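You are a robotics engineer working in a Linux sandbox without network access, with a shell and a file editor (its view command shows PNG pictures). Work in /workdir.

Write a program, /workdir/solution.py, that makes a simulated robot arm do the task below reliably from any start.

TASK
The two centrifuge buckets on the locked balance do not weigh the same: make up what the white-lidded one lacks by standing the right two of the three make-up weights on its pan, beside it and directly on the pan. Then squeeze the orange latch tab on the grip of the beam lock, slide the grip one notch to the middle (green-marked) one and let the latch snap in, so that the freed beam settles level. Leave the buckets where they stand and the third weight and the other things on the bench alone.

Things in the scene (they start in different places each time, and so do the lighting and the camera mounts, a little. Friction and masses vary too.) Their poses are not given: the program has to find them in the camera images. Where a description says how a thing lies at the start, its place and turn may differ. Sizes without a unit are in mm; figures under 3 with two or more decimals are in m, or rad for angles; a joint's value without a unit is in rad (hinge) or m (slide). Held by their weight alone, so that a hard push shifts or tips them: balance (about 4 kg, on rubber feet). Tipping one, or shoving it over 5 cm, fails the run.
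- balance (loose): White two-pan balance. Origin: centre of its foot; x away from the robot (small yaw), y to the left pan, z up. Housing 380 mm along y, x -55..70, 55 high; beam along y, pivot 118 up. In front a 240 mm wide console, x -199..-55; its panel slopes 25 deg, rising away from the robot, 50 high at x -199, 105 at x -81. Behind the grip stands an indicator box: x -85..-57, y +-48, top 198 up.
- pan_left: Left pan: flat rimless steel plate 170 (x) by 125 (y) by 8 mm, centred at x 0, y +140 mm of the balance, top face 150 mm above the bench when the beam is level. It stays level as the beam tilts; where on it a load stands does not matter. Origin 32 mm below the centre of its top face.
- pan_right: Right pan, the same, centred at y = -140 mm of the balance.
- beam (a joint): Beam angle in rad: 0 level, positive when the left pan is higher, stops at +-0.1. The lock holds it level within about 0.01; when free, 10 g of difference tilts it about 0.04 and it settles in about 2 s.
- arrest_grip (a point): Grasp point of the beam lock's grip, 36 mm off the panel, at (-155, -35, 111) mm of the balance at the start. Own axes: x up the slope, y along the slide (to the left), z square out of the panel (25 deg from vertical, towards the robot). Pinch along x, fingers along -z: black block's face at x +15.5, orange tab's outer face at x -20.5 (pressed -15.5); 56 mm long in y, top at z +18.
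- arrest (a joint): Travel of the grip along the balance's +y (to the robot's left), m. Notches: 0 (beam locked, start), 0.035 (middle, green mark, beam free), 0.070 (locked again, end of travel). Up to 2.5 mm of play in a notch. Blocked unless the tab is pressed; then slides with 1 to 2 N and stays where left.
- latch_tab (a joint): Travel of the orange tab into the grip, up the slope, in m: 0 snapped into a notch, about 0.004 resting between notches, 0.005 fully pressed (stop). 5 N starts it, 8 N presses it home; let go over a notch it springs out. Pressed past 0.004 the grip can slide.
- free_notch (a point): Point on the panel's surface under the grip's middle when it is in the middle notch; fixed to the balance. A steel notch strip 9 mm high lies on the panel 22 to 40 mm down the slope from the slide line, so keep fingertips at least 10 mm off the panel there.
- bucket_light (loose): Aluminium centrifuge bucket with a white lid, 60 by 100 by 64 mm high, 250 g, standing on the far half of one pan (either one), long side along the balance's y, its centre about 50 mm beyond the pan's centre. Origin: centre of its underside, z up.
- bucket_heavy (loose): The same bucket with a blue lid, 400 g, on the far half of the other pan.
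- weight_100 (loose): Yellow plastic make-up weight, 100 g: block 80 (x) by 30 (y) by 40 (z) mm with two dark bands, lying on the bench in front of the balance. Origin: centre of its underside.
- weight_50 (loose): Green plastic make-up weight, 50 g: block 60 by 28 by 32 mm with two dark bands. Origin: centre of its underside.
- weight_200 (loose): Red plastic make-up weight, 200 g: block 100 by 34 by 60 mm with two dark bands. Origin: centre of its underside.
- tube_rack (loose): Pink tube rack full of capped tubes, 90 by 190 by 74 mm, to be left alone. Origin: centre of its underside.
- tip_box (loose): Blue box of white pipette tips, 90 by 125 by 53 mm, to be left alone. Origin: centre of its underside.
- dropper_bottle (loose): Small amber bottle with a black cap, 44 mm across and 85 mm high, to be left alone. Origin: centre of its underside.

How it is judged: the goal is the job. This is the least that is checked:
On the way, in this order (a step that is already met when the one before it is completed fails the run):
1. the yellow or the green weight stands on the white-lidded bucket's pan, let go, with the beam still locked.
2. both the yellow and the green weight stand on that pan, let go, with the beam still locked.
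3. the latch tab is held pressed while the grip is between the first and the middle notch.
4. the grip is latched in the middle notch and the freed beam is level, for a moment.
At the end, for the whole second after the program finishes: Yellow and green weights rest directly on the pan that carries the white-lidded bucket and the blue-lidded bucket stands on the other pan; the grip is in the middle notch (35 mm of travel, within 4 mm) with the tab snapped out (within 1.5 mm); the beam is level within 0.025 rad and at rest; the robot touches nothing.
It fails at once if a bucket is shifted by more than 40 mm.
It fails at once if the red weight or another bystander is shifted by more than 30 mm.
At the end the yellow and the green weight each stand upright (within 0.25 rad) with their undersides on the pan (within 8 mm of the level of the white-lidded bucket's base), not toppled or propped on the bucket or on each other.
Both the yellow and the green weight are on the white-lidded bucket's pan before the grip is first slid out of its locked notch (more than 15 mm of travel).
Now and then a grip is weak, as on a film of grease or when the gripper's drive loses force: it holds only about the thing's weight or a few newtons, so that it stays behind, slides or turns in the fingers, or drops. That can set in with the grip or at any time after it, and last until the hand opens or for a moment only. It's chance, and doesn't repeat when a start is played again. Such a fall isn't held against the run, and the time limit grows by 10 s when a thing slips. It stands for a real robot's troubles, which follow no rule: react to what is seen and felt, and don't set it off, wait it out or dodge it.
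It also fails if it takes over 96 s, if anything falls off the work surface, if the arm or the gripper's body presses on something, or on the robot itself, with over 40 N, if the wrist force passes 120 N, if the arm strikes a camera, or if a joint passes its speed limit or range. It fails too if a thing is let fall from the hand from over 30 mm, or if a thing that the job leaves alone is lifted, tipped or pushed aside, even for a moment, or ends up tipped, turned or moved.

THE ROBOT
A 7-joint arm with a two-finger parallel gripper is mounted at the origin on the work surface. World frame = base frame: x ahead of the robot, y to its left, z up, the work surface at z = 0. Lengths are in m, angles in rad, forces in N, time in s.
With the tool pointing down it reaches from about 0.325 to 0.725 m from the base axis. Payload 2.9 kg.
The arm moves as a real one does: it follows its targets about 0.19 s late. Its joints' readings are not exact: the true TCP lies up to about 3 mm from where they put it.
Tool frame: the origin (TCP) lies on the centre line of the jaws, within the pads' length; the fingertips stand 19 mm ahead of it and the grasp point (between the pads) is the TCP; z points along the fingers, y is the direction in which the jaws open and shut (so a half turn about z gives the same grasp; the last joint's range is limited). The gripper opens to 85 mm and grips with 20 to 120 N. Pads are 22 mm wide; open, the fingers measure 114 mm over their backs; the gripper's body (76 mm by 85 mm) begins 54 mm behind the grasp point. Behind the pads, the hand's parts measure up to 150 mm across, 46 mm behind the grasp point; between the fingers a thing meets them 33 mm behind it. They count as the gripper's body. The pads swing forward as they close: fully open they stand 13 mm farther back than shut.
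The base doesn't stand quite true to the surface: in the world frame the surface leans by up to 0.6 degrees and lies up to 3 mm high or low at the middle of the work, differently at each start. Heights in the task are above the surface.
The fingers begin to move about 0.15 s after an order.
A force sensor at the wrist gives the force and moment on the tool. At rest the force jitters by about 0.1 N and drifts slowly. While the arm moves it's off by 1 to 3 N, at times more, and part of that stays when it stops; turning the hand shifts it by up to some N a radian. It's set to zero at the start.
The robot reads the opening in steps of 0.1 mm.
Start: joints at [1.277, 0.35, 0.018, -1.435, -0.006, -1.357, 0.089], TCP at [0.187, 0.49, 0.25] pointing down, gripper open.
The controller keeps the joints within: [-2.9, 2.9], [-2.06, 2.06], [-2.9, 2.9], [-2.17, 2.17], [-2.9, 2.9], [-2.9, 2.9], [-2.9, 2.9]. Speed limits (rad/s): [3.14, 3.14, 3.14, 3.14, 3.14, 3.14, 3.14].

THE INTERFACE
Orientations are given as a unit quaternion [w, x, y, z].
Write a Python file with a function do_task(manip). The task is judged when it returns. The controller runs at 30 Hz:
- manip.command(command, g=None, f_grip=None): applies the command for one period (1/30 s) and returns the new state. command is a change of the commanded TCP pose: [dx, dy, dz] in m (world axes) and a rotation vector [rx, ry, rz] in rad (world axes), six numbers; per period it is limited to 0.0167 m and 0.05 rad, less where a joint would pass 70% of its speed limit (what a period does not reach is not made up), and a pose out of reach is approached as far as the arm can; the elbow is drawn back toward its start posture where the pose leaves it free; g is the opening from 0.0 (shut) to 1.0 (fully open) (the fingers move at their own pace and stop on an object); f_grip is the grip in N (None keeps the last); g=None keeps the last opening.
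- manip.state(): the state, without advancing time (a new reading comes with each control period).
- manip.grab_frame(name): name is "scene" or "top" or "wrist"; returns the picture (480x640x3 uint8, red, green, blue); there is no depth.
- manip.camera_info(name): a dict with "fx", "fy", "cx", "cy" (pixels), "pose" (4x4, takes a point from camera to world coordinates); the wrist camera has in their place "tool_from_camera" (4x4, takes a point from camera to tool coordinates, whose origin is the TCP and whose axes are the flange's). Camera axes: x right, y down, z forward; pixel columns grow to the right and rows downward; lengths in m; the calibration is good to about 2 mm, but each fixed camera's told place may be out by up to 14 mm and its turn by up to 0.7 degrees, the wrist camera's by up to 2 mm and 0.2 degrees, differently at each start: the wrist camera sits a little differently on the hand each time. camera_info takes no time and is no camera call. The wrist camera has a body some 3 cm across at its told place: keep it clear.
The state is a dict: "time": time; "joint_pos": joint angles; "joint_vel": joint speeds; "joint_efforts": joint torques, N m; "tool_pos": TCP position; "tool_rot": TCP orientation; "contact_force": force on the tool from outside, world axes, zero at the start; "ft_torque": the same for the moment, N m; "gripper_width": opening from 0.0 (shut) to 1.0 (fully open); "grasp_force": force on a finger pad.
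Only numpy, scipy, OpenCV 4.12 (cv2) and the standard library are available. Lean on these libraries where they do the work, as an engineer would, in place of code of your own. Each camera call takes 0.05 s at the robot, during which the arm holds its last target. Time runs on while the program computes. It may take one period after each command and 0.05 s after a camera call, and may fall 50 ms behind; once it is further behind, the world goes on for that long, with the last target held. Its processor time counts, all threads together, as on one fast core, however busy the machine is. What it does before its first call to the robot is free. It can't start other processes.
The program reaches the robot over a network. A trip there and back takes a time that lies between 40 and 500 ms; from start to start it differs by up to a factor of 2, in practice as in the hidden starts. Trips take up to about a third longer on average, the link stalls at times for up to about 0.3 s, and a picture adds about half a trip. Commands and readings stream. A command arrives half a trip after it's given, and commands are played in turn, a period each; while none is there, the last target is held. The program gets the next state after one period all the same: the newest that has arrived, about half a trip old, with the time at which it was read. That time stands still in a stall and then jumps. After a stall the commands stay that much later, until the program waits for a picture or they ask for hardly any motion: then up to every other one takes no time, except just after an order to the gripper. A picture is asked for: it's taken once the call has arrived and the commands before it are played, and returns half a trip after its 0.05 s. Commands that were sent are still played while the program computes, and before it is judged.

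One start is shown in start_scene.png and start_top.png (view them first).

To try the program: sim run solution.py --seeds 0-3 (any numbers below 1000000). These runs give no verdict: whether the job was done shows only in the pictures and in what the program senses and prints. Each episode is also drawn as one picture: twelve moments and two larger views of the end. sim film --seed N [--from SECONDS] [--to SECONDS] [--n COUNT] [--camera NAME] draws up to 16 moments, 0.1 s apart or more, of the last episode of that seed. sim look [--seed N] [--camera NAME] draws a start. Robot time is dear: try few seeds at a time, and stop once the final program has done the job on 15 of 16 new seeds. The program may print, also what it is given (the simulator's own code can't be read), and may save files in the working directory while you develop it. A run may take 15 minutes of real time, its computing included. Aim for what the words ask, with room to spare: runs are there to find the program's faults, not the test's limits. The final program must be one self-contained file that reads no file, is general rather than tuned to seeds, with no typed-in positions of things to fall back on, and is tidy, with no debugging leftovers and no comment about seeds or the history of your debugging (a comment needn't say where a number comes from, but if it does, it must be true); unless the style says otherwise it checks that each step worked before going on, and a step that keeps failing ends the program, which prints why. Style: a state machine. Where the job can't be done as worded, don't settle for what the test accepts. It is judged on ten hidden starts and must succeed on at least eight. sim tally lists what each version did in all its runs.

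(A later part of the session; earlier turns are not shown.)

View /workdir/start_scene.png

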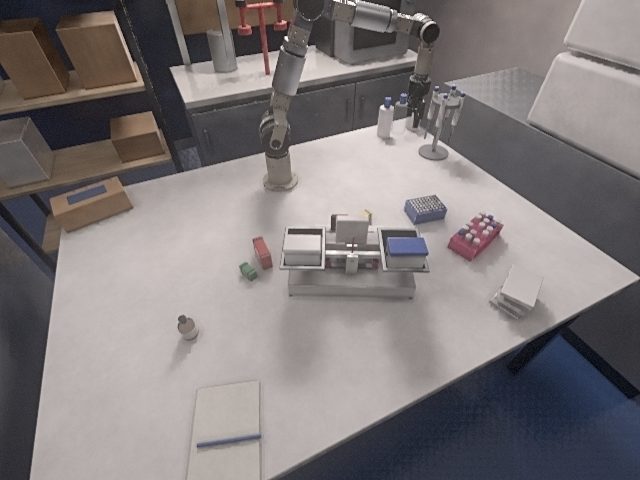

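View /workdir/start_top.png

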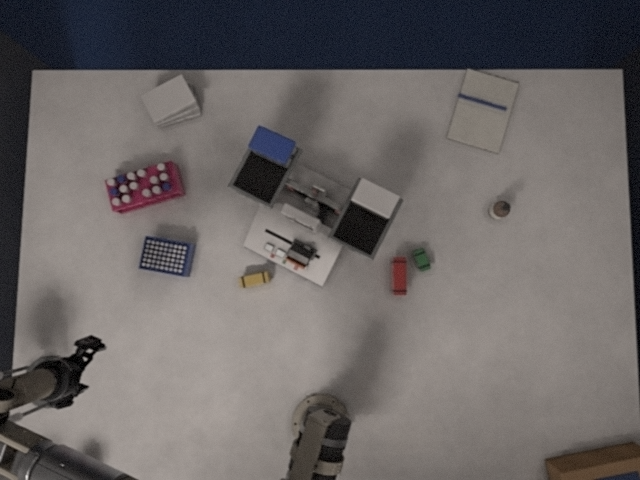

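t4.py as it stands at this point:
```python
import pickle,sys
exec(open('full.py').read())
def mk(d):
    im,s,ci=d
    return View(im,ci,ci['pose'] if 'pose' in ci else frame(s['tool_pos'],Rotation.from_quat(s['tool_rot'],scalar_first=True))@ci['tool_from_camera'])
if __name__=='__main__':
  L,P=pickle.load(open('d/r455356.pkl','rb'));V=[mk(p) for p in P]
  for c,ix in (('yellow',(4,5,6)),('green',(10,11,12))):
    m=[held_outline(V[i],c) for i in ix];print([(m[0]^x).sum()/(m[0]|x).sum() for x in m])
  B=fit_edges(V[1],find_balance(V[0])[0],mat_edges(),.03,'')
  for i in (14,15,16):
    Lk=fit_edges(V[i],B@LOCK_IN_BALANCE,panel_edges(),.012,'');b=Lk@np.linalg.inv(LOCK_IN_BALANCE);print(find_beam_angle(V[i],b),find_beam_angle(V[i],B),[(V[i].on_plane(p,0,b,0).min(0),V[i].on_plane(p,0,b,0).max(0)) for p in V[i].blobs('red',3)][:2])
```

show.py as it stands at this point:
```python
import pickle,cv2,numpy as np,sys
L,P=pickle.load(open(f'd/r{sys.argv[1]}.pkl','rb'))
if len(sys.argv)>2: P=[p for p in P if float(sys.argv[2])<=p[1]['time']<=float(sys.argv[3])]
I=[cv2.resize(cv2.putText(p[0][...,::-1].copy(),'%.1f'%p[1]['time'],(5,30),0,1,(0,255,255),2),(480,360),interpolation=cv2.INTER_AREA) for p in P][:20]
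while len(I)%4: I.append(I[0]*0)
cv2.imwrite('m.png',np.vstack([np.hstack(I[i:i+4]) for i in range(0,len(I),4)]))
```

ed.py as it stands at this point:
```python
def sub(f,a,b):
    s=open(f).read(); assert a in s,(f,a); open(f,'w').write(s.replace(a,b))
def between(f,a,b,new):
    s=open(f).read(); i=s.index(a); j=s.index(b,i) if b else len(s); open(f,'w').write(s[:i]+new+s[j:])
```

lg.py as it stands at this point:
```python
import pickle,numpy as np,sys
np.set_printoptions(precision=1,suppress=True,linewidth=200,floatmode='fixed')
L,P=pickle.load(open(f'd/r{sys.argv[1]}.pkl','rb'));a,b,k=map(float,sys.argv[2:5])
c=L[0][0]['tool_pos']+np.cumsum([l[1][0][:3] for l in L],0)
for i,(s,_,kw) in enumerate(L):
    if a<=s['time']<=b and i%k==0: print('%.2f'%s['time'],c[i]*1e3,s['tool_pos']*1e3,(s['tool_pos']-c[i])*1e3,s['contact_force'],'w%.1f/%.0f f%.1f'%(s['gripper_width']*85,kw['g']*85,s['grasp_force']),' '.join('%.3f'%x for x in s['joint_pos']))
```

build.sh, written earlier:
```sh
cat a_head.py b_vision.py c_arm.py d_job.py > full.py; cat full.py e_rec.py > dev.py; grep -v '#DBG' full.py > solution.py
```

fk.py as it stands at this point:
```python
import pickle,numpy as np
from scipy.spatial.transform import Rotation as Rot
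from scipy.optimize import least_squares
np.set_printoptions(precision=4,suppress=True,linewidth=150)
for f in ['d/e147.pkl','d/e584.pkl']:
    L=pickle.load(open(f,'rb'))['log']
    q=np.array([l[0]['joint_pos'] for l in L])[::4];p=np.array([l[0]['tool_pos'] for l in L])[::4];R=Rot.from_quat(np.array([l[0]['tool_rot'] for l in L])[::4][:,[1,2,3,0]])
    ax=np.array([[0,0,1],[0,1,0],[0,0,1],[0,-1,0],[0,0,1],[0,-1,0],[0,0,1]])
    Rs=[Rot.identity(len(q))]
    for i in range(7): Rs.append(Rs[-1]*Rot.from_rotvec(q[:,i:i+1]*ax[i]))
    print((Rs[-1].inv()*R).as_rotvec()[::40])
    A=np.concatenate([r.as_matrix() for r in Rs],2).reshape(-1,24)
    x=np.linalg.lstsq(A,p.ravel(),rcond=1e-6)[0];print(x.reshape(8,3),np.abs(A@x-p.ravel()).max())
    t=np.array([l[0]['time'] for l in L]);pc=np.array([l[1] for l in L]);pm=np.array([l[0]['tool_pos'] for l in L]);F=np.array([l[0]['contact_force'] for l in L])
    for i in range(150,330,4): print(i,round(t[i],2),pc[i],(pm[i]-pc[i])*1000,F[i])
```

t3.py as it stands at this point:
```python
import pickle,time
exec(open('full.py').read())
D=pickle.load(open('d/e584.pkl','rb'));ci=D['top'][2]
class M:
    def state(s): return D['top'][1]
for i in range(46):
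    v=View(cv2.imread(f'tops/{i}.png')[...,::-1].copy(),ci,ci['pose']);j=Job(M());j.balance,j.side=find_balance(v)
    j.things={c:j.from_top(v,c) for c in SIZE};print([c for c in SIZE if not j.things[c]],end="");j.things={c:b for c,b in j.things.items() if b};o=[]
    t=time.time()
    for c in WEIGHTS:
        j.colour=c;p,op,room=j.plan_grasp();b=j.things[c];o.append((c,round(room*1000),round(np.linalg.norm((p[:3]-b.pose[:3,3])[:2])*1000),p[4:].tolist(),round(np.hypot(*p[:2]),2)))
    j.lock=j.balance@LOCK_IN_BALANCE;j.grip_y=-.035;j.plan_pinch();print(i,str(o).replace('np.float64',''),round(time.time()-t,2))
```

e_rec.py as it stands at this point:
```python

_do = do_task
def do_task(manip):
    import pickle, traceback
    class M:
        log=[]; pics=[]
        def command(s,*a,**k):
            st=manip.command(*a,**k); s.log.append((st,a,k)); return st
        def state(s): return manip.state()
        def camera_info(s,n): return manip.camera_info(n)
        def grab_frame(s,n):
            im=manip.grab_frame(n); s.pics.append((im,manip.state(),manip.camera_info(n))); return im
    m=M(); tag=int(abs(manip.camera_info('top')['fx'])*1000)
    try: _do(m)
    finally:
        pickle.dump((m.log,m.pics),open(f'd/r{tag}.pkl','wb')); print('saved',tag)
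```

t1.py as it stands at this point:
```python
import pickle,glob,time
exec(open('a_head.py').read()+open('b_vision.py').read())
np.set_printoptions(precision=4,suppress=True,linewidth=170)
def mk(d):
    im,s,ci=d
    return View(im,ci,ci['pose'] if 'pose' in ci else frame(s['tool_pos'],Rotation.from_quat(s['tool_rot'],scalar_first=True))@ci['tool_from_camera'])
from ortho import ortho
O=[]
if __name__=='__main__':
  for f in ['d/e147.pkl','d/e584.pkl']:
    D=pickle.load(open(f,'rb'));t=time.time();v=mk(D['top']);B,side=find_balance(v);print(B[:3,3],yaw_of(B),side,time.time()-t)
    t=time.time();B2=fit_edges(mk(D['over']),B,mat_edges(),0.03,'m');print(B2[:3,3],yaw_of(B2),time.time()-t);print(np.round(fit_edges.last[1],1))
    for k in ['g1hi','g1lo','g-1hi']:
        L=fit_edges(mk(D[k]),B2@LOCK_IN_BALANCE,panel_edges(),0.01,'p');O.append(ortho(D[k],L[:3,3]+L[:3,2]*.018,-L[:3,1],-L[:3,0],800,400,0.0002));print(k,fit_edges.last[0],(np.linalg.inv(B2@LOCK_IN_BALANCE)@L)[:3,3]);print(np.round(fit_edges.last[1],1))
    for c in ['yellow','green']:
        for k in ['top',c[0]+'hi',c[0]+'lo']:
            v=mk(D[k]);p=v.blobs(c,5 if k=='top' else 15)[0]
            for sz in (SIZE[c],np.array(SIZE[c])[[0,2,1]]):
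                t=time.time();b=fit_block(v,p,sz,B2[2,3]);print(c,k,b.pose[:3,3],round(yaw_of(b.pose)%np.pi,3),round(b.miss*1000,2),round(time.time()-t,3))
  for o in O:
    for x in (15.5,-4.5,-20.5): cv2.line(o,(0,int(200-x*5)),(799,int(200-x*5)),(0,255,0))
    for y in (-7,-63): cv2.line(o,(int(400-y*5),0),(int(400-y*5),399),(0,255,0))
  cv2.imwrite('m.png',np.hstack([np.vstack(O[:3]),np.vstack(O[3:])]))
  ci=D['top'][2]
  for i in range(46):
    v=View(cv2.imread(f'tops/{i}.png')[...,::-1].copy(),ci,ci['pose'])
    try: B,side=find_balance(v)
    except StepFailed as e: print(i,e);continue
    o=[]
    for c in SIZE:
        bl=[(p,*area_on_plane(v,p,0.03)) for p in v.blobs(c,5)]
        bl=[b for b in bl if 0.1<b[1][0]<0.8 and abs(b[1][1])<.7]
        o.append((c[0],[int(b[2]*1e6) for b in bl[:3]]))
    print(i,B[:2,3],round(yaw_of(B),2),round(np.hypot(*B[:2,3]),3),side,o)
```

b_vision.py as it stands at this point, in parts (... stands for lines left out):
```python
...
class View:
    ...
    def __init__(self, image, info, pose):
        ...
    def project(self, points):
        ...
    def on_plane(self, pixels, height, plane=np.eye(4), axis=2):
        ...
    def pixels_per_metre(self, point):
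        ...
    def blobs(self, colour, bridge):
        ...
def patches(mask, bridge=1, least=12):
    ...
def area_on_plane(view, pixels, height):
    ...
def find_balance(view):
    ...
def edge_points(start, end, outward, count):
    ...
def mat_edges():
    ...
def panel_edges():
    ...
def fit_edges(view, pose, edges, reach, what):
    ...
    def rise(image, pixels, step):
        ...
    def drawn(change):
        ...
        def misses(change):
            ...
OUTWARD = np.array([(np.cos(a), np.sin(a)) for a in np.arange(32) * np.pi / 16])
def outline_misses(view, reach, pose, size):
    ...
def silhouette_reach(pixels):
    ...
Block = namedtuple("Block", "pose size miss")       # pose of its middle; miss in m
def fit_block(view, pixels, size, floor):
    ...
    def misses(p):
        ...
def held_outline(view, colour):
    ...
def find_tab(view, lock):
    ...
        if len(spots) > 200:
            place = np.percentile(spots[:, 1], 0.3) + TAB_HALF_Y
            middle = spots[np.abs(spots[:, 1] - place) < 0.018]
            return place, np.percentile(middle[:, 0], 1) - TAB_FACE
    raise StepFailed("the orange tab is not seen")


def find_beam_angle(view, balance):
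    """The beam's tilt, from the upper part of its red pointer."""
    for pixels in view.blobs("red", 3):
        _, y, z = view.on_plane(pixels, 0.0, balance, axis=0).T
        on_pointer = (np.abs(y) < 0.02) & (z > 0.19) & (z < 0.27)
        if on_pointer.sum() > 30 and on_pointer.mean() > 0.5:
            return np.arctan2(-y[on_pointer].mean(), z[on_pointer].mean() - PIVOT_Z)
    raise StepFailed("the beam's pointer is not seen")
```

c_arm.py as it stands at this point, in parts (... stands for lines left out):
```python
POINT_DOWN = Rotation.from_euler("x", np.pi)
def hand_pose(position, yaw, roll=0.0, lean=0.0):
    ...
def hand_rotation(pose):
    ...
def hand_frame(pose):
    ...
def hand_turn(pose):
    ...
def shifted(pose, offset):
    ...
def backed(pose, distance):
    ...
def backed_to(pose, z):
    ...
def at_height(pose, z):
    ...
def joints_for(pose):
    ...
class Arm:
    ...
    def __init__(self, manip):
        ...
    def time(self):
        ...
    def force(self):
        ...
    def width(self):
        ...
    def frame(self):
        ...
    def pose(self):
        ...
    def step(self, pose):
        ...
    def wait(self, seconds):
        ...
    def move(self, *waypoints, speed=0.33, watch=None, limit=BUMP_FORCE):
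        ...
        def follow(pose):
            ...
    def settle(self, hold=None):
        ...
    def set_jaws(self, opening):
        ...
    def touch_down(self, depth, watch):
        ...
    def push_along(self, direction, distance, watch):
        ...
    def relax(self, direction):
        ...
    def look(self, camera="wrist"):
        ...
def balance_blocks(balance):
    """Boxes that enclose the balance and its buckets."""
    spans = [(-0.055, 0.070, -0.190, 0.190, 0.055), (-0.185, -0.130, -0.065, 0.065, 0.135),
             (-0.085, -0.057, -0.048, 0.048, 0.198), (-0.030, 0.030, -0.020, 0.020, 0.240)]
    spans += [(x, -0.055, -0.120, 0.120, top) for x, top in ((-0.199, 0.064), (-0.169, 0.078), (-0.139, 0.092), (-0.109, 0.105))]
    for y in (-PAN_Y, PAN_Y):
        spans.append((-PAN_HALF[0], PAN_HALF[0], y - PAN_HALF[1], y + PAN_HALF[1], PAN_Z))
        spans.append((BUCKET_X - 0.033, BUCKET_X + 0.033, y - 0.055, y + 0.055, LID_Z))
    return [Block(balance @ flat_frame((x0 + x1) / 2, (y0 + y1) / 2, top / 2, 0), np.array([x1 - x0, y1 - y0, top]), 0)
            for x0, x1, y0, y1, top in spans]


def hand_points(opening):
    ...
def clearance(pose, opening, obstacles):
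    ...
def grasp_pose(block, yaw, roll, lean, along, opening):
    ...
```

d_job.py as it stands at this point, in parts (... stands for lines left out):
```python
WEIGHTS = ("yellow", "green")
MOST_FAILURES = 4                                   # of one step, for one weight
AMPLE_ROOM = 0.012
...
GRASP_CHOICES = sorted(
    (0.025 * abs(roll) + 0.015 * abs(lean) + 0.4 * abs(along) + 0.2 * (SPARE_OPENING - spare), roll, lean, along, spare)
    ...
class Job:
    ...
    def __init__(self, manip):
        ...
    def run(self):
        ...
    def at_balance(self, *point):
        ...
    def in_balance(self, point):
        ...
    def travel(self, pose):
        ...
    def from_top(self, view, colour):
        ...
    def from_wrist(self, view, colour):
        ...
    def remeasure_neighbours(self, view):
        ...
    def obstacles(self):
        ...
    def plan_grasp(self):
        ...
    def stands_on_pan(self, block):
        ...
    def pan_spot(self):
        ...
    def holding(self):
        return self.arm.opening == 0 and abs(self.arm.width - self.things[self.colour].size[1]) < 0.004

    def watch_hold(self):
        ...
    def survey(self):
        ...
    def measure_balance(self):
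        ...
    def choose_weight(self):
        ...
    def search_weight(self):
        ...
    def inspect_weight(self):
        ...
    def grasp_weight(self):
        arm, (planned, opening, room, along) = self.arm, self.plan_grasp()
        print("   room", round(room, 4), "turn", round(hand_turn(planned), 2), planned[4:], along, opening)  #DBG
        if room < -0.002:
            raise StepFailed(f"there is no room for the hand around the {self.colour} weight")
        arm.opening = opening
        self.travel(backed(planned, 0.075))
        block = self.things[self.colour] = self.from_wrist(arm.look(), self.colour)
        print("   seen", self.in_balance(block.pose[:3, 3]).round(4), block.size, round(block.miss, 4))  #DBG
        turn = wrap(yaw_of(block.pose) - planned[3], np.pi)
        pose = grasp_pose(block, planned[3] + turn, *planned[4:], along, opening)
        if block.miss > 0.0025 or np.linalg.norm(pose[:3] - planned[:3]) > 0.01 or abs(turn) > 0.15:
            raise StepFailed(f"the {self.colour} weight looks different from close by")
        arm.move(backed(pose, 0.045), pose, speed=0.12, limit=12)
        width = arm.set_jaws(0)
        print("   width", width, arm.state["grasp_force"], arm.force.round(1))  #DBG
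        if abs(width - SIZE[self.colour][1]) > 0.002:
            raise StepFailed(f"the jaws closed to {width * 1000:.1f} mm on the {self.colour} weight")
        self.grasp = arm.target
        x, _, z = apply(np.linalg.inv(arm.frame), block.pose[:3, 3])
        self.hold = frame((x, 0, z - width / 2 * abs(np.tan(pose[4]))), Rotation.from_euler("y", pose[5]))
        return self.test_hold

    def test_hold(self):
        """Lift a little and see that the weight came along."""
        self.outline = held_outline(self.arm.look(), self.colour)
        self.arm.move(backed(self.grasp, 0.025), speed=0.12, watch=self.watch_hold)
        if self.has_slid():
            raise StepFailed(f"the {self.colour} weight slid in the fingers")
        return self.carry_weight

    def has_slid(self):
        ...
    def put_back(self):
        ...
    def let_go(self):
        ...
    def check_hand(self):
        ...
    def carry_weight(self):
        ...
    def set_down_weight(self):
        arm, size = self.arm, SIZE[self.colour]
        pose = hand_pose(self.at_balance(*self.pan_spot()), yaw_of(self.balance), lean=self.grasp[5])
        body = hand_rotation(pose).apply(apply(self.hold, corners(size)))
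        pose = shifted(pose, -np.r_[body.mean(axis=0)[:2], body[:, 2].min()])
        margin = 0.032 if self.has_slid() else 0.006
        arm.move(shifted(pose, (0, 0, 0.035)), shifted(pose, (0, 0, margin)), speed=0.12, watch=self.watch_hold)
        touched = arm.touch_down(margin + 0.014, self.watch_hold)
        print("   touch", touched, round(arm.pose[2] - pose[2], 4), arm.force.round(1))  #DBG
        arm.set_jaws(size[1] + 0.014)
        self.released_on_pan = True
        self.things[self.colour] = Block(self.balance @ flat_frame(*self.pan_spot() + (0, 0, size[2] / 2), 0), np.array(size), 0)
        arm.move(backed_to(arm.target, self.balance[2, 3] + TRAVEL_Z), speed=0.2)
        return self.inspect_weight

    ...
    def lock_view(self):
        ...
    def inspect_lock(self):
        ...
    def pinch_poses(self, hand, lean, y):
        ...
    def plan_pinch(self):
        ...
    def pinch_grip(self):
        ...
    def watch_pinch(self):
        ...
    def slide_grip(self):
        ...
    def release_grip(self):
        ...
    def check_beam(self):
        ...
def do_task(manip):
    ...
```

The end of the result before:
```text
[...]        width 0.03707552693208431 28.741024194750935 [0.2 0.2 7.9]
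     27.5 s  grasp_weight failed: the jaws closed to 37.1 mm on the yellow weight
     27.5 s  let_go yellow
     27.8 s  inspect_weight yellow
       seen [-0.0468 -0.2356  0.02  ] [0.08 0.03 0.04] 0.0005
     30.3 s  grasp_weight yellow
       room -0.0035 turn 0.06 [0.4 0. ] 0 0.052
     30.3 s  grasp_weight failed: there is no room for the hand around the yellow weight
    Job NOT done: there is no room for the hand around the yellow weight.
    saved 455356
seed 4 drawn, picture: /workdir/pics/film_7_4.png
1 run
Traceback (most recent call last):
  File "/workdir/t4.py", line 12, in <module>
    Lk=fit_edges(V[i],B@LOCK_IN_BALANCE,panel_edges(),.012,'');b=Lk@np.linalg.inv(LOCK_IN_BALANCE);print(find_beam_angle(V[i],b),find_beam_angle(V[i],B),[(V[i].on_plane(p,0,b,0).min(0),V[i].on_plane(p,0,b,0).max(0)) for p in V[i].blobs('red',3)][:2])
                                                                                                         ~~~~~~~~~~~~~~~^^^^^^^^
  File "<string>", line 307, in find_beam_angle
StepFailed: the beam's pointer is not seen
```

```bash
cd /workdir; sed -i "s/tag=int(abs(manip.camera_info('top')\['fx'\])\*1000)/tag=int(abs(manip.camera_info('top')['pose'][0][3])*1e7)%100000/" e_rec.py; cat > t5.py <<'E'
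from t4 import *
for f in ['d/e147.pkl','d/e584.pkl']:
    D=pickle.load(open(f,'rb'));B,_=find_balance(mk(D['top']));B=fit_edges(mk(D['over']),B,mat_edges(),0.03,'m')
    for k in ['g1hi','g1lo','panl']:
        v=mk(D[k])
        for p in v.blobs('red',3):
            q=v.on_plane(p,0,B,0);print(k,len(p),p.mean(0).round(),q.min(0).round(4),q.max(0).round(4),q.mean(0).round(4))
E
python3 t5.py; python3 show.py 455356 9 13
```

View /workdir/pics/film_7_4.png

```text
g1hi 466 [530. 184.] [-0.     -0.002   0.1475] [0.     0.0039 0.1931] [-0.      0.0011  0.172 ]
g1hi 473 [437.  86.] [-0.      0.0624  0.058 ] [0.     0.0808 0.0857] [-0.      0.0716  0.072 ]
g1hi 306 [433. 198.] [-0.     -0.0306  0.0562] [ 0.     -0.0202  0.0962] [ 0.     -0.0253  0.0767]
g1hi 240 [218. 138.] [-0.     -0.0421 -1.2055] [ 0.      0.0143 -0.869 ] [ 0.     -0.0122 -1.0243]
g1lo 607 [585. 206.] [-0.     -0.0022  0.158 ] [0.     0.0034 0.1928] [-0.      0.0006  0.1766]
g1lo 700 [459.  85.] [-0.      0.061   0.0591] [0.     0.0806 0.0869] [0.     0.0709 0.0731]
g1lo 469 [464. 225.] [-0.     -0.0361  0.0698] [ 0.     -0.0263  0.1115] [ 0.     -0.0311  0.0914]
g1lo 347 [198. 146.] [-0.     -0.1164 -1.8751] [ 0.     -0.0116 -1.156 ] [-0.     -0.0559 -1.4691]
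g1lo 149 [255. 245.] [ 0.     -0.2891 -0.5984] [ 0.     -0.1988 -0.5328] [ 0.     -0.2435 -0.5667]
g1lo 75 [435. 328.] [-0.     -0.1401  0.0625] [ 0.     -0.1263  0.0789] [-0.     -0.1333  0.0707]
g1lo 25 [240. 242.] [-0.     -0.305  -0.7617] [ 0.     -0.2705 -0.7255] [ 0.     -0.2888 -0.7433]
g1lo 16 [246. 230.] [ 0.     -0.2376 -0.6684] [ 0.     -0.2167 -0.63  ] [ 0.     -0.227  -0.6489]
g1lo 11 [257. 267.] [ 0.     -0.3089 -0.5772] [ 0.     -0.2922 -0.5456] [ 0.     -0.3007 -0.5626]
panl 476 [520. 199.] [-0.     -0.0156  0.1079] [0.     0.0021 0.193 ] [ 0.     -0.0049  0.1581]
panl 248 [552. 169.] [-0.     -0.1352 -0.0158] [ 0.     -0.082   0.0396] [ 0.     -0.1097  0.0148]
panl 110 [465. 172.] [-0.     -0.0336  0.0004] [ 0.     -0.0051  0.0411] [-0.     -0.0182  0.0249]
panl 100 [471. 207.] [0.     0.0291 0.1678] [0.     0.0394 0.1896] [0.     0.0343 0.1793]
panl 18 [393. 173.] [0.     0.0489 0.0057] [0.     0.0559 0.0288] [0.     0.0522 0.0186]
g1hi 399 [543. 174.] [-0.     -0.0012  0.1545] [0.     0.004  0.1969] [0.     0.0015 0.177 ]
g1hi 477 [452.  75.] [-0.      0.0628  0.0668] [0.     0.0815 0.0948] [0.     0.0725 0.0809]
g1hi 216 [232. 122.] [-0.      0.0103 -0.9123] [ 0.      0.0486 -0.7   ] [ 0.      0.03   -0.7998]
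g1hi 257 [446. 183.] [-0.     -0.0217  0.0663] [ 0.     -0.0138  0.1052] [-0.     -0.0177  0.0869]
g1hi 176 [239. 214.] [-0.     -0.2876 -0.9096] [ 0.     -0.2103 -0.6974] [-0.     -0.2465 -0.7977]
g1hi 104 [279. 186.] [-0.     -0.1148 -0.4328] [ 0.     -0.0794 -0.3652] [ 0.     -0.0943 -0.3912]
g1lo 698 [470.  70.] [-0.      0.0629  0.0657] [0.     0.0813 0.0923] [0.     0.0723 0.0791]
g1lo 571 [593. 191.] [-0.     -0.0014  0.161 ] [0.     0.0045 0.1953] [-0.      0.0015  0.1797]
g1lo 422 [473. 204.] [-0.     -0.0273  0.0755] [ 0.     -0.0189  0.1165] [-0.     -0.023   0.0973]
g1lo 323 [209. 125.] [-0.     -0.0209 -1.4007] [ 0.      0.0405 -0.951 ] [-0.      0.0134 -1.1527]
g1lo 261 [219. 235.] [-0.     -0.4886 -1.3903] [ 0.     -0.3213 -0.9442] [-0.     -0.3983 -1.1451]
g1lo 218 [264. 205.] [-0.     -0.1791 -0.5632] [ 0.     -0.1133 -0.429 ] [ 0.     -0.1414 -0.4794]
g1lo 59 [269. 273.] [-0.     -0.322  -0.4752] [ 0.     -0.2717 -0.4497] [ 0.     -0.2955 -0.4618]
panl 1136 [277. 423.] [0.     0.1206 0.3517] [0.     0.1266 0.3592] [0.     0.124  0.3559]
panl 397 [512. 190.] [-0.     -0.0144  0.1052] [0.     0.004  0.1954] [ 0.     -0.0036  0.1612]
panl 95 [536. 162.] [ 0.     -0.1294 -0.039 ] [ 0.     -0.0916  0.0213] [ 0.     -0.1094 -0.005 ]
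panl 58 [451. 162.] [ 0.     -0.0308 -0.0331] [ 0.     -0.0074  0.0257] [ 0.     -0.0179  0.0008]
panl 29 [557. 163.] [ 0.     -0.1402 -0.0183] [ 0.     -0.1185  0.0113] [ 0.     -0.1299 -0.0018]
```

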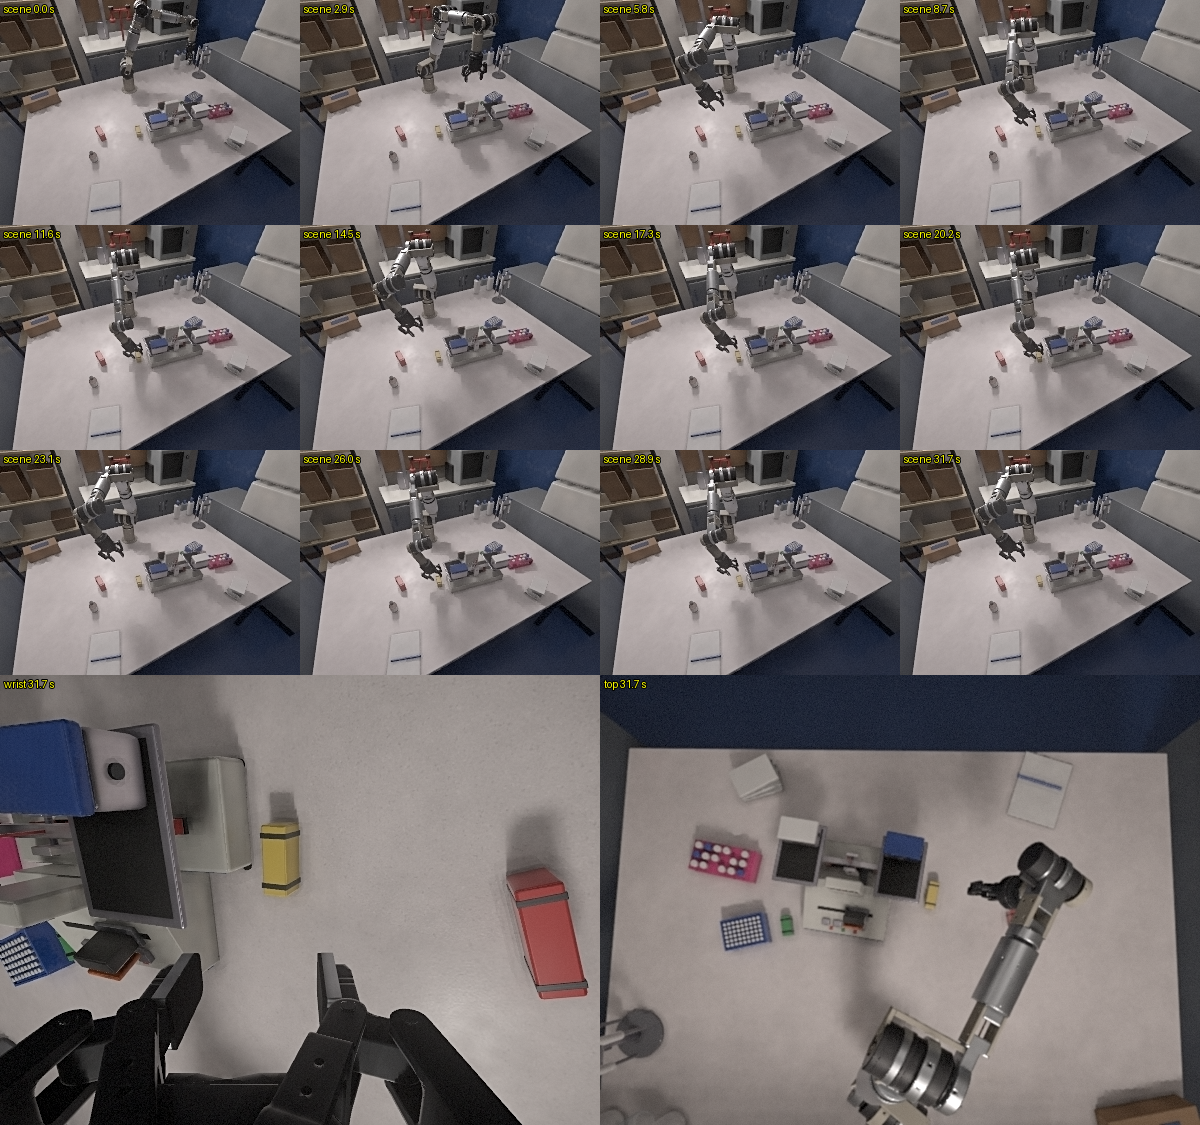

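```bash
cd /workdir; python3 - <<'E'
from ed import *
between('b_vision.py','def find_beam_angle',None,'''def find_beam_angle(view, balance):
    """The beam's tilt, from the lean of its red pointer."""
    for pixels in view.blobs("red", 3):
        _, y, z = view.on_plane(pixels, 0.0, balance, axis=0).T
        if np.abs(y).max() < 0.02 and z.min() > PIVOT_Z - 0.02 and np.ptp(z) > 0.02:
            shaft = (z > z.min() + 0.004) & (z < z.max() - 0.004)
            return -np.arctan(np.polyfit(z[shaft], y[shaft], 1)[0])
    raise StepFailed("the beam's pointer is not seen")

''')
sub('c_arm.py','0.020, 0.240)','0.020, 0.200)')
between('d_job.py','        if abs(width - SIZE[self.colour][1])','        return self.test_hold','''        self.grasp = arm.target
        if not self.holding():
            raise StepFailed(f"the jaws closed to {width * 1000:.1f} mm on the {self.colour} weight")
        self.hold = np.linalg.inv(arm.frame) @ block.pose
''')
sub('d_job.py','''        return self.arm.opening == 0 and abs(self.arm.width - self.things[self.colour].size[1]) < 0.004
''','''        """Whether the jaws are shut on the weight; a rolled hand wedges it and so stays wider."""
        excess = self.arm.width - self.things[self.colour].size[1]
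        return self.arm.opening == 0 and -0.003 < excess < 0.002 + 0.03 * abs(self.grasp[4])
''')
sub('d_job.py','''        self.arm.move(backed(self.grasp, 0.025), speed=0.12, watch=self.watch_hold)
        if self.has_slid():
''','''        width = self.arm.width
        self.arm.move(backed(self.grasp, 0.025), speed=0.12, watch=self.watch_hold)
        squared_up = self.arm.width < width - 0.001
        if self.has_slid() and not squared_up:
''')
sub('d_job.py','''arm.set_jaws(size[1] + 0.014)''','''arm.set_jaws(max(size[1] + 0.014, arm.width + 0.01))''')
sub('t5.py','''        for p in v.blobs('red',3):
            q=v.on_plane(p,0,B,0);print(k,len(p),p.mean(0).round(),q.min(0).round(4),q.max(0).round(4),q.mean(0).round(4))''','''        print(find_beam_angle(v,B))''')
E
sh build.sh; python3 t5.py;  sim run dev.py --seeds 4
```

```text
-0.011890457931278065
-0.02144727086553721
-0.0005839941437407965
-0.013839301592827737
-0.016636404401456025
-0.03558015493147556
seed 4: ran (60.98 s, 0.88 s of it while the program computed)
  peaks (forces smoothed over 0.04 s; joint_speed as a share of its limit): {'wrist_N': 13.83, 'joint_speed': 0.46}
  printed:
      0.0 s  survey 
      0.1 s  measure_balance 
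      3.5 s  choose_weight 
      3.5 s  inspect_weight yellow
       seen [-0.0472 -0.2451  0.02  ] [0.08 0.03 0.04] 0.0005
      7.2 s  grasp_weight yellow
       room 0.0055 turn 0.05 [0.4 0. ] 0 0.052
       seen [-0.0467 -0.2459  0.02  ] [0.08 0.03 0.04] 0.0003
       width 0.037324355971896955 28.576066391542554 [0.1 0.4 9. ]
     12.1 s  test_hold yellow
       slid? 0.048 26.564183773007244
     13.7 s  carry_weight yellow
     18.7 s  set_down_weight yellow
       slid? 0.081 26.57930492190644
       touch True -0.0023 [-0.1  1.2  4.2]
     23.8 s  inspect_weight yellow
       seen [-0.0351  0.1047  0.17  ] [0.08 0.03 0.04] 0.0011
     25.0 s  choose_weight yellow
     25.0 s  inspect_weight green
       seen [-0.2011  0.1738  0.016 ] [0.06  0.028 0.032] 0.0008
       neighbour blue [-0.0049 -0.0009  0.    ] 0.0021
     27.0 s  grasp_weight green
       room 0.0014 turn -0.44 [ 0.   -0.15] 0 0.042
       seen [-0.2007  0.1755  0.016 ] [0.06  0.028 0.032] 0.0005
       width 0.0273711943793911 30.35297155380249 [-0.1  0.6 -0.1]
     32.3 s  test_hold green
       slid? 0.017 30.325695276260376
     33.8 s  carry_weight green
     36.7 s  set_down_weight green
       slid? 0.13 30.337618589401245
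       touch True -0.0017 [-0.8  0.8  5. ]
     42.2 s  inspect_weight green
       seen [-0.0362  0.171   0.166 ] [0.06  0.028 0.032] 0.0005
     44.0 s  choose_weight green
     44.0 s  inspect_lock 
       lock [-0.0025 -0.0003 -0.0007] -0.0337 0.0009
     47.2 s  pinch_grip 
       pinch (np.float64(-0.060042164883182814), 1, 0.5)
       pinch 0.030108313817330208 [4.  1.3 9.1] [ 0.00410783 -0.00070673  0.00097395]
     51.8 s  slide_grip 
       slid [ 0.0006828   0.03374322 -0.00019971] [1.1 1.1 9.7] 0.030108313817330208
     54.2 s  release_grip 
     56.5 s  inspect_lock 
       lock [-0.0031 -0.0005 -0.001 ] -0.001 0.0011
     58.7 s  check_beam 
       beam -0.0078
       beam -0.0071
       beam -0.0077
     59.6 s  Job done.
    saved 73328
seed 4 drawn, picture: /workdir/pics/film_8_4.png
1 run
```

View /workdir/pics/film_8_4.png

```bash
cd /workdir; python3 show.py 73328; python3 lg.py 73328 50.5 55.5 4 | cut -c1-110
```

View /workdir/m.png

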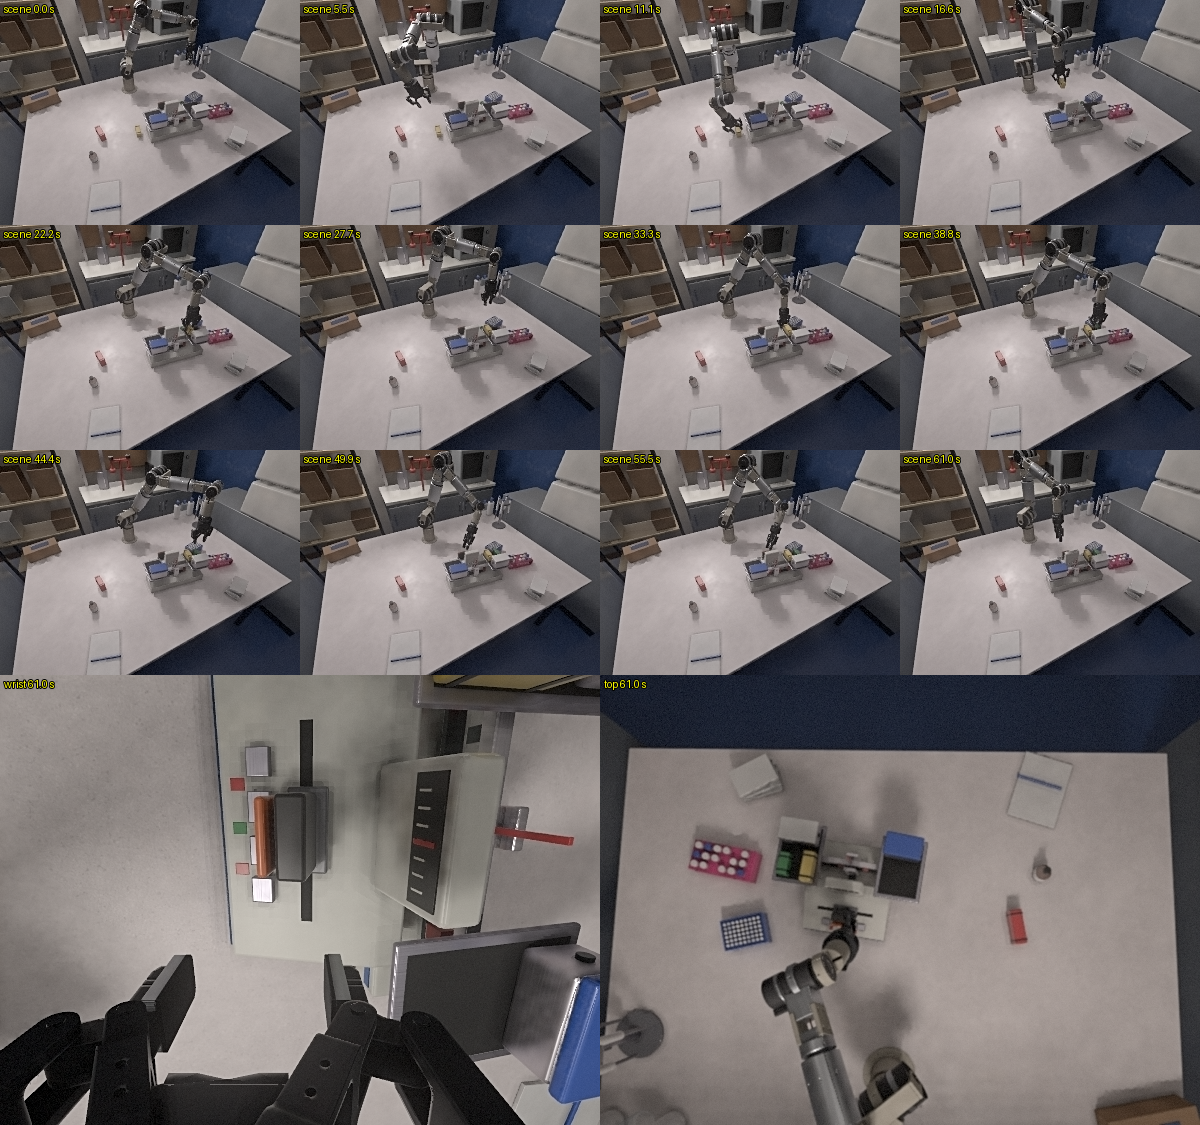

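```text
50.52 [433.7 111.2 110.8] [432.9 120.8 128.9] [-0.7  9.6 18.2] [ 0.6 -0.0  0.7] w58.0/58 f0.0 0.825 0.387 -0.0
50.65 [434.7 109.5 108.2] [435.8 115.5 121.7] [ 1.1  6.0 13.5] [ 0.5  0.1 -0.1] w58.0/58 f0.0 0.822 0.401 -0.1
50.78 [434.9 109.2 107.7] [437.9 111.8 116.6] [3.0 2.6 8.8] [ 0.4 -0.1  0.3] w58.0/58 f0.0 0.820 0.411 -0.123 
50.91 [434.9 109.2 107.7] [439.0 109.4 114.2] [4.2 0.2 6.4] [0.7 0.1 0.1] w58.0/58 f0.0 0.820 0.417 -0.130 -2.
51.04 [434.9 109.2 107.7] [439.7 108.0 113.4] [ 4.9 -1.3  5.6] [ 0.7 -0.2  0.5] w58.0/58 f0.0 0.823 0.420 -0.1
51.18 [434.9 109.2 107.7] [439.8 108.1 113.2] [ 4.9 -1.1  5.4] [0.7 0.2 0.4] w58.0/0 f0.0 0.828 0.421 -0.143 -
51.32 [434.9 109.2 107.7] [439.5 108.3 113.0] [ 4.6 -1.0  5.3] [0.3 0.3 0.5] w58.0/0 f0.0 0.834 0.423 -0.149 -
51.44 [434.9 109.2 107.7] [438.7 108.3 112.5] [ 3.8 -0.9  4.8] [0.5 0.3 0.4] w51.0/0 f0.0 0.839 0.424 -0.154 -
51.58 [434.9 109.2 107.7] [441.5 108.0 114.5] [ 6.6 -1.3  6.8] [ 8.5 -0.0  8.8] w31.4/0 f13.7 0.842 0.425 -0.1
51.71 [434.9 109.2 107.7] [441.8 107.0 114.9] [ 6.9 -2.2  7.1] [4.1 1.4 9.1] w30.1/0 f29.9 0.843 0.425 -0.164 
51.84 [435.1 111.1 107.7] [441.8 107.0 114.9] [ 6.7 -4.1  7.1] [4.0 1.3 9.1] w30.1/0 f29.9 0.847 0.426 -0.169 
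51.98 [435.6 114.8 107.7] [441.8 107.0 114.9] [ 6.2 -7.8  7.1] [3.4 1.1 9.4] w30.1/0 f29.6 0.850 0.428 -0.173 
52.11 [436.0 118.5 107.7] [441.8 107.1 114.9] [  5.7 -11.4   7.2] [ 3.7 -1.9  8.7] w30.1/0 f29.2 0.853 0.431 -
52.25 [436.5 122.2 107.7] [442.1 109.5 114.9] [  5.7 -12.7   7.2] [ 2.0 -2.2 10.4] w30.1/0 f29.1 0.859 0.436 -
52.38 [436.9 125.9 107.7] [442.7 113.1 114.9] [  5.7 -12.8   7.2] [ 2.0 -2.3 10.2] w30.1/0 f29.1 0.864 0.441 -
52.51 [437.4 129.6 107.6] [443.1 116.5 114.8] [  5.7 -13.1   7.2] [ 2.0 -2.0 10.1] w30.1/0 f29.1 0.870 0.445 -
52.64 [437.9 133.3 107.6] [443.7 120.3 114.8] [  5.8 -13.1   7.2] [ 2.1 -2.0 10.3] w30.1/0 f29.1 0.875 0.450 -
52.77 [438.3 136.7 107.6] [444.3 124.5 114.8] [  6.0 -12.3   7.2] [ 2.2 -1.5 10.6] w30.1/0 f29.3 0.881 0.455 -
52.92 [438.6 139.4 107.6] [444.9 128.5 114.8] [  6.3 -10.9   7.2] [ 2.7 -1.3 10.1] w30.1/0 f29.5 0.887 0.461 -
53.04 [438.9 141.4 107.6] [445.3 131.5 114.8] [  6.4 -10.0   7.3] [ 2.3 -1.4 10.3] w30.1/0 f29.4 0.891 0.465 -
53.17 [439.0 142.9 107.6] [445.7 134.1 114.8] [ 6.6 -8.8  7.3] [ 2.7 -1.3 10.5] w30.1/0 f29.5 0.896 0.469 -0.1
53.31 [439.2 143.9 107.6] [446.0 136.2 114.8] [ 6.8 -7.7  7.3] [ 2.7 -1.1 10.3] w30.1/0 f29.5 0.900 0.472 -0.1
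53.45 [439.3 144.7 107.6] [446.2 137.8 114.8] [ 6.9 -6.9  7.3] [ 3.0 -1.4 10.3] w30.1/0 f29.6 0.904 0.475 -0.1
53.58 [439.4 145.5 107.6] [446.3 138.8 114.8] [ 7.0 -6.7  7.2] [ 3.1 -1.4 10.3] w30.1/0 f29.6 0.908 0.477 -0.1
53.72 [439.4 146.1 107.6] [446.5 139.6 114.8] [ 7.0 -6.4  7.2] [ 2.9 -1.3 10.1] w30.1/0 f29.6 0.911 0.479 -0.1
53.85 [438.9 142.0 107.6] [446.6 140.4 114.8] [ 7.6 -1.6  7.2] [ 2.8 -1.2 10.2] w30.1/0 f29.6 0.914 0.481 -0.1
53.98 [438.8 141.0 107.6] [446.6 140.5 114.8] [ 7.8 -0.5  7.2] [2.3 0.2 9.9] w30.1/0 f29.4 0.916 0.481 -0.197 
54.11 [438.8 141.0 107.6] [446.6 140.4 114.8] [ 7.8 -0.6  7.2] [ 1.2  0.8 10.5] w30.1/0 f28.9 0.919 0.481 -0.2
54.25 [438.8 141.0 107.6] [446.6 140.4 114.8] [ 7.8 -0.6  7.2] [1.5 1.1 9.3] w30.1/56 f29.0 0.922 0.481 -0.205
54.38 [438.8 141.0 107.6] [446.6 140.4 114.8] [ 7.8 -0.6  7.2] [1.6 0.7 8.3] w30.1/56 f29.1 0.924 0.481 -0.208
54.51 [438.8 141.0 107.6] [444.5 141.4 113.1] [5.7 0.4 5.5] [0.7 0.6 0.4] w42.1/56 f0.0 0.928 0.482 -0.210 -1.
54.65 [438.8 141.0 107.6] [443.5 143.7 113.2] [4.7 2.7 5.6] [-0.2  0.9  0.6] w56.0/56 f0.0 0.936 0.482 -0.212 
54.77 [438.6 141.4 108.1] [443.5 142.3 113.2] [4.9 1.0 5.0] [0.5 0.2 1.0] w56.0/56 f0.0 0.937 0.483 -0.215 -1.
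54.92 [436.9 144.2 112.5] [443.3 141.8 112.9] [ 6.4 -2.4  0.4] [-0.0  0.2  0.7] w56.0/56 f0.0 0.938 0.483 -0.2
55.04 [432.6 151.7 123.9] [442.6 142.3 112.8] [ 10.0  -9.4 -11.1] [ 0.7  0.5 -0.0] w56.0/56 f0.0 0.941 0.483 -
55.17 [426.8 161.8 141.5] [438.8 141.9 115.6] [ 12.1 -19.8 -25.8] [ 0.3 -0.3 -0.5] w56.0/56 f0.0 0.947 0.480 -
55.32 [422.4 169.2 161.7] [437.0 146.3 130.0] [ 14.5 -22.9 -31.8] [ 0.7 -0.7  1.1] w56.0/56 f0.0 0.956 0.459 -
55.44 [420.8 172.1 180.1] [432.0 157.1 145.9] [ 11.2 -15.0 -34.3] [ 0.0 -0.0 -0.2] w56.0/56 f0.0 0.975 0.435 -
```

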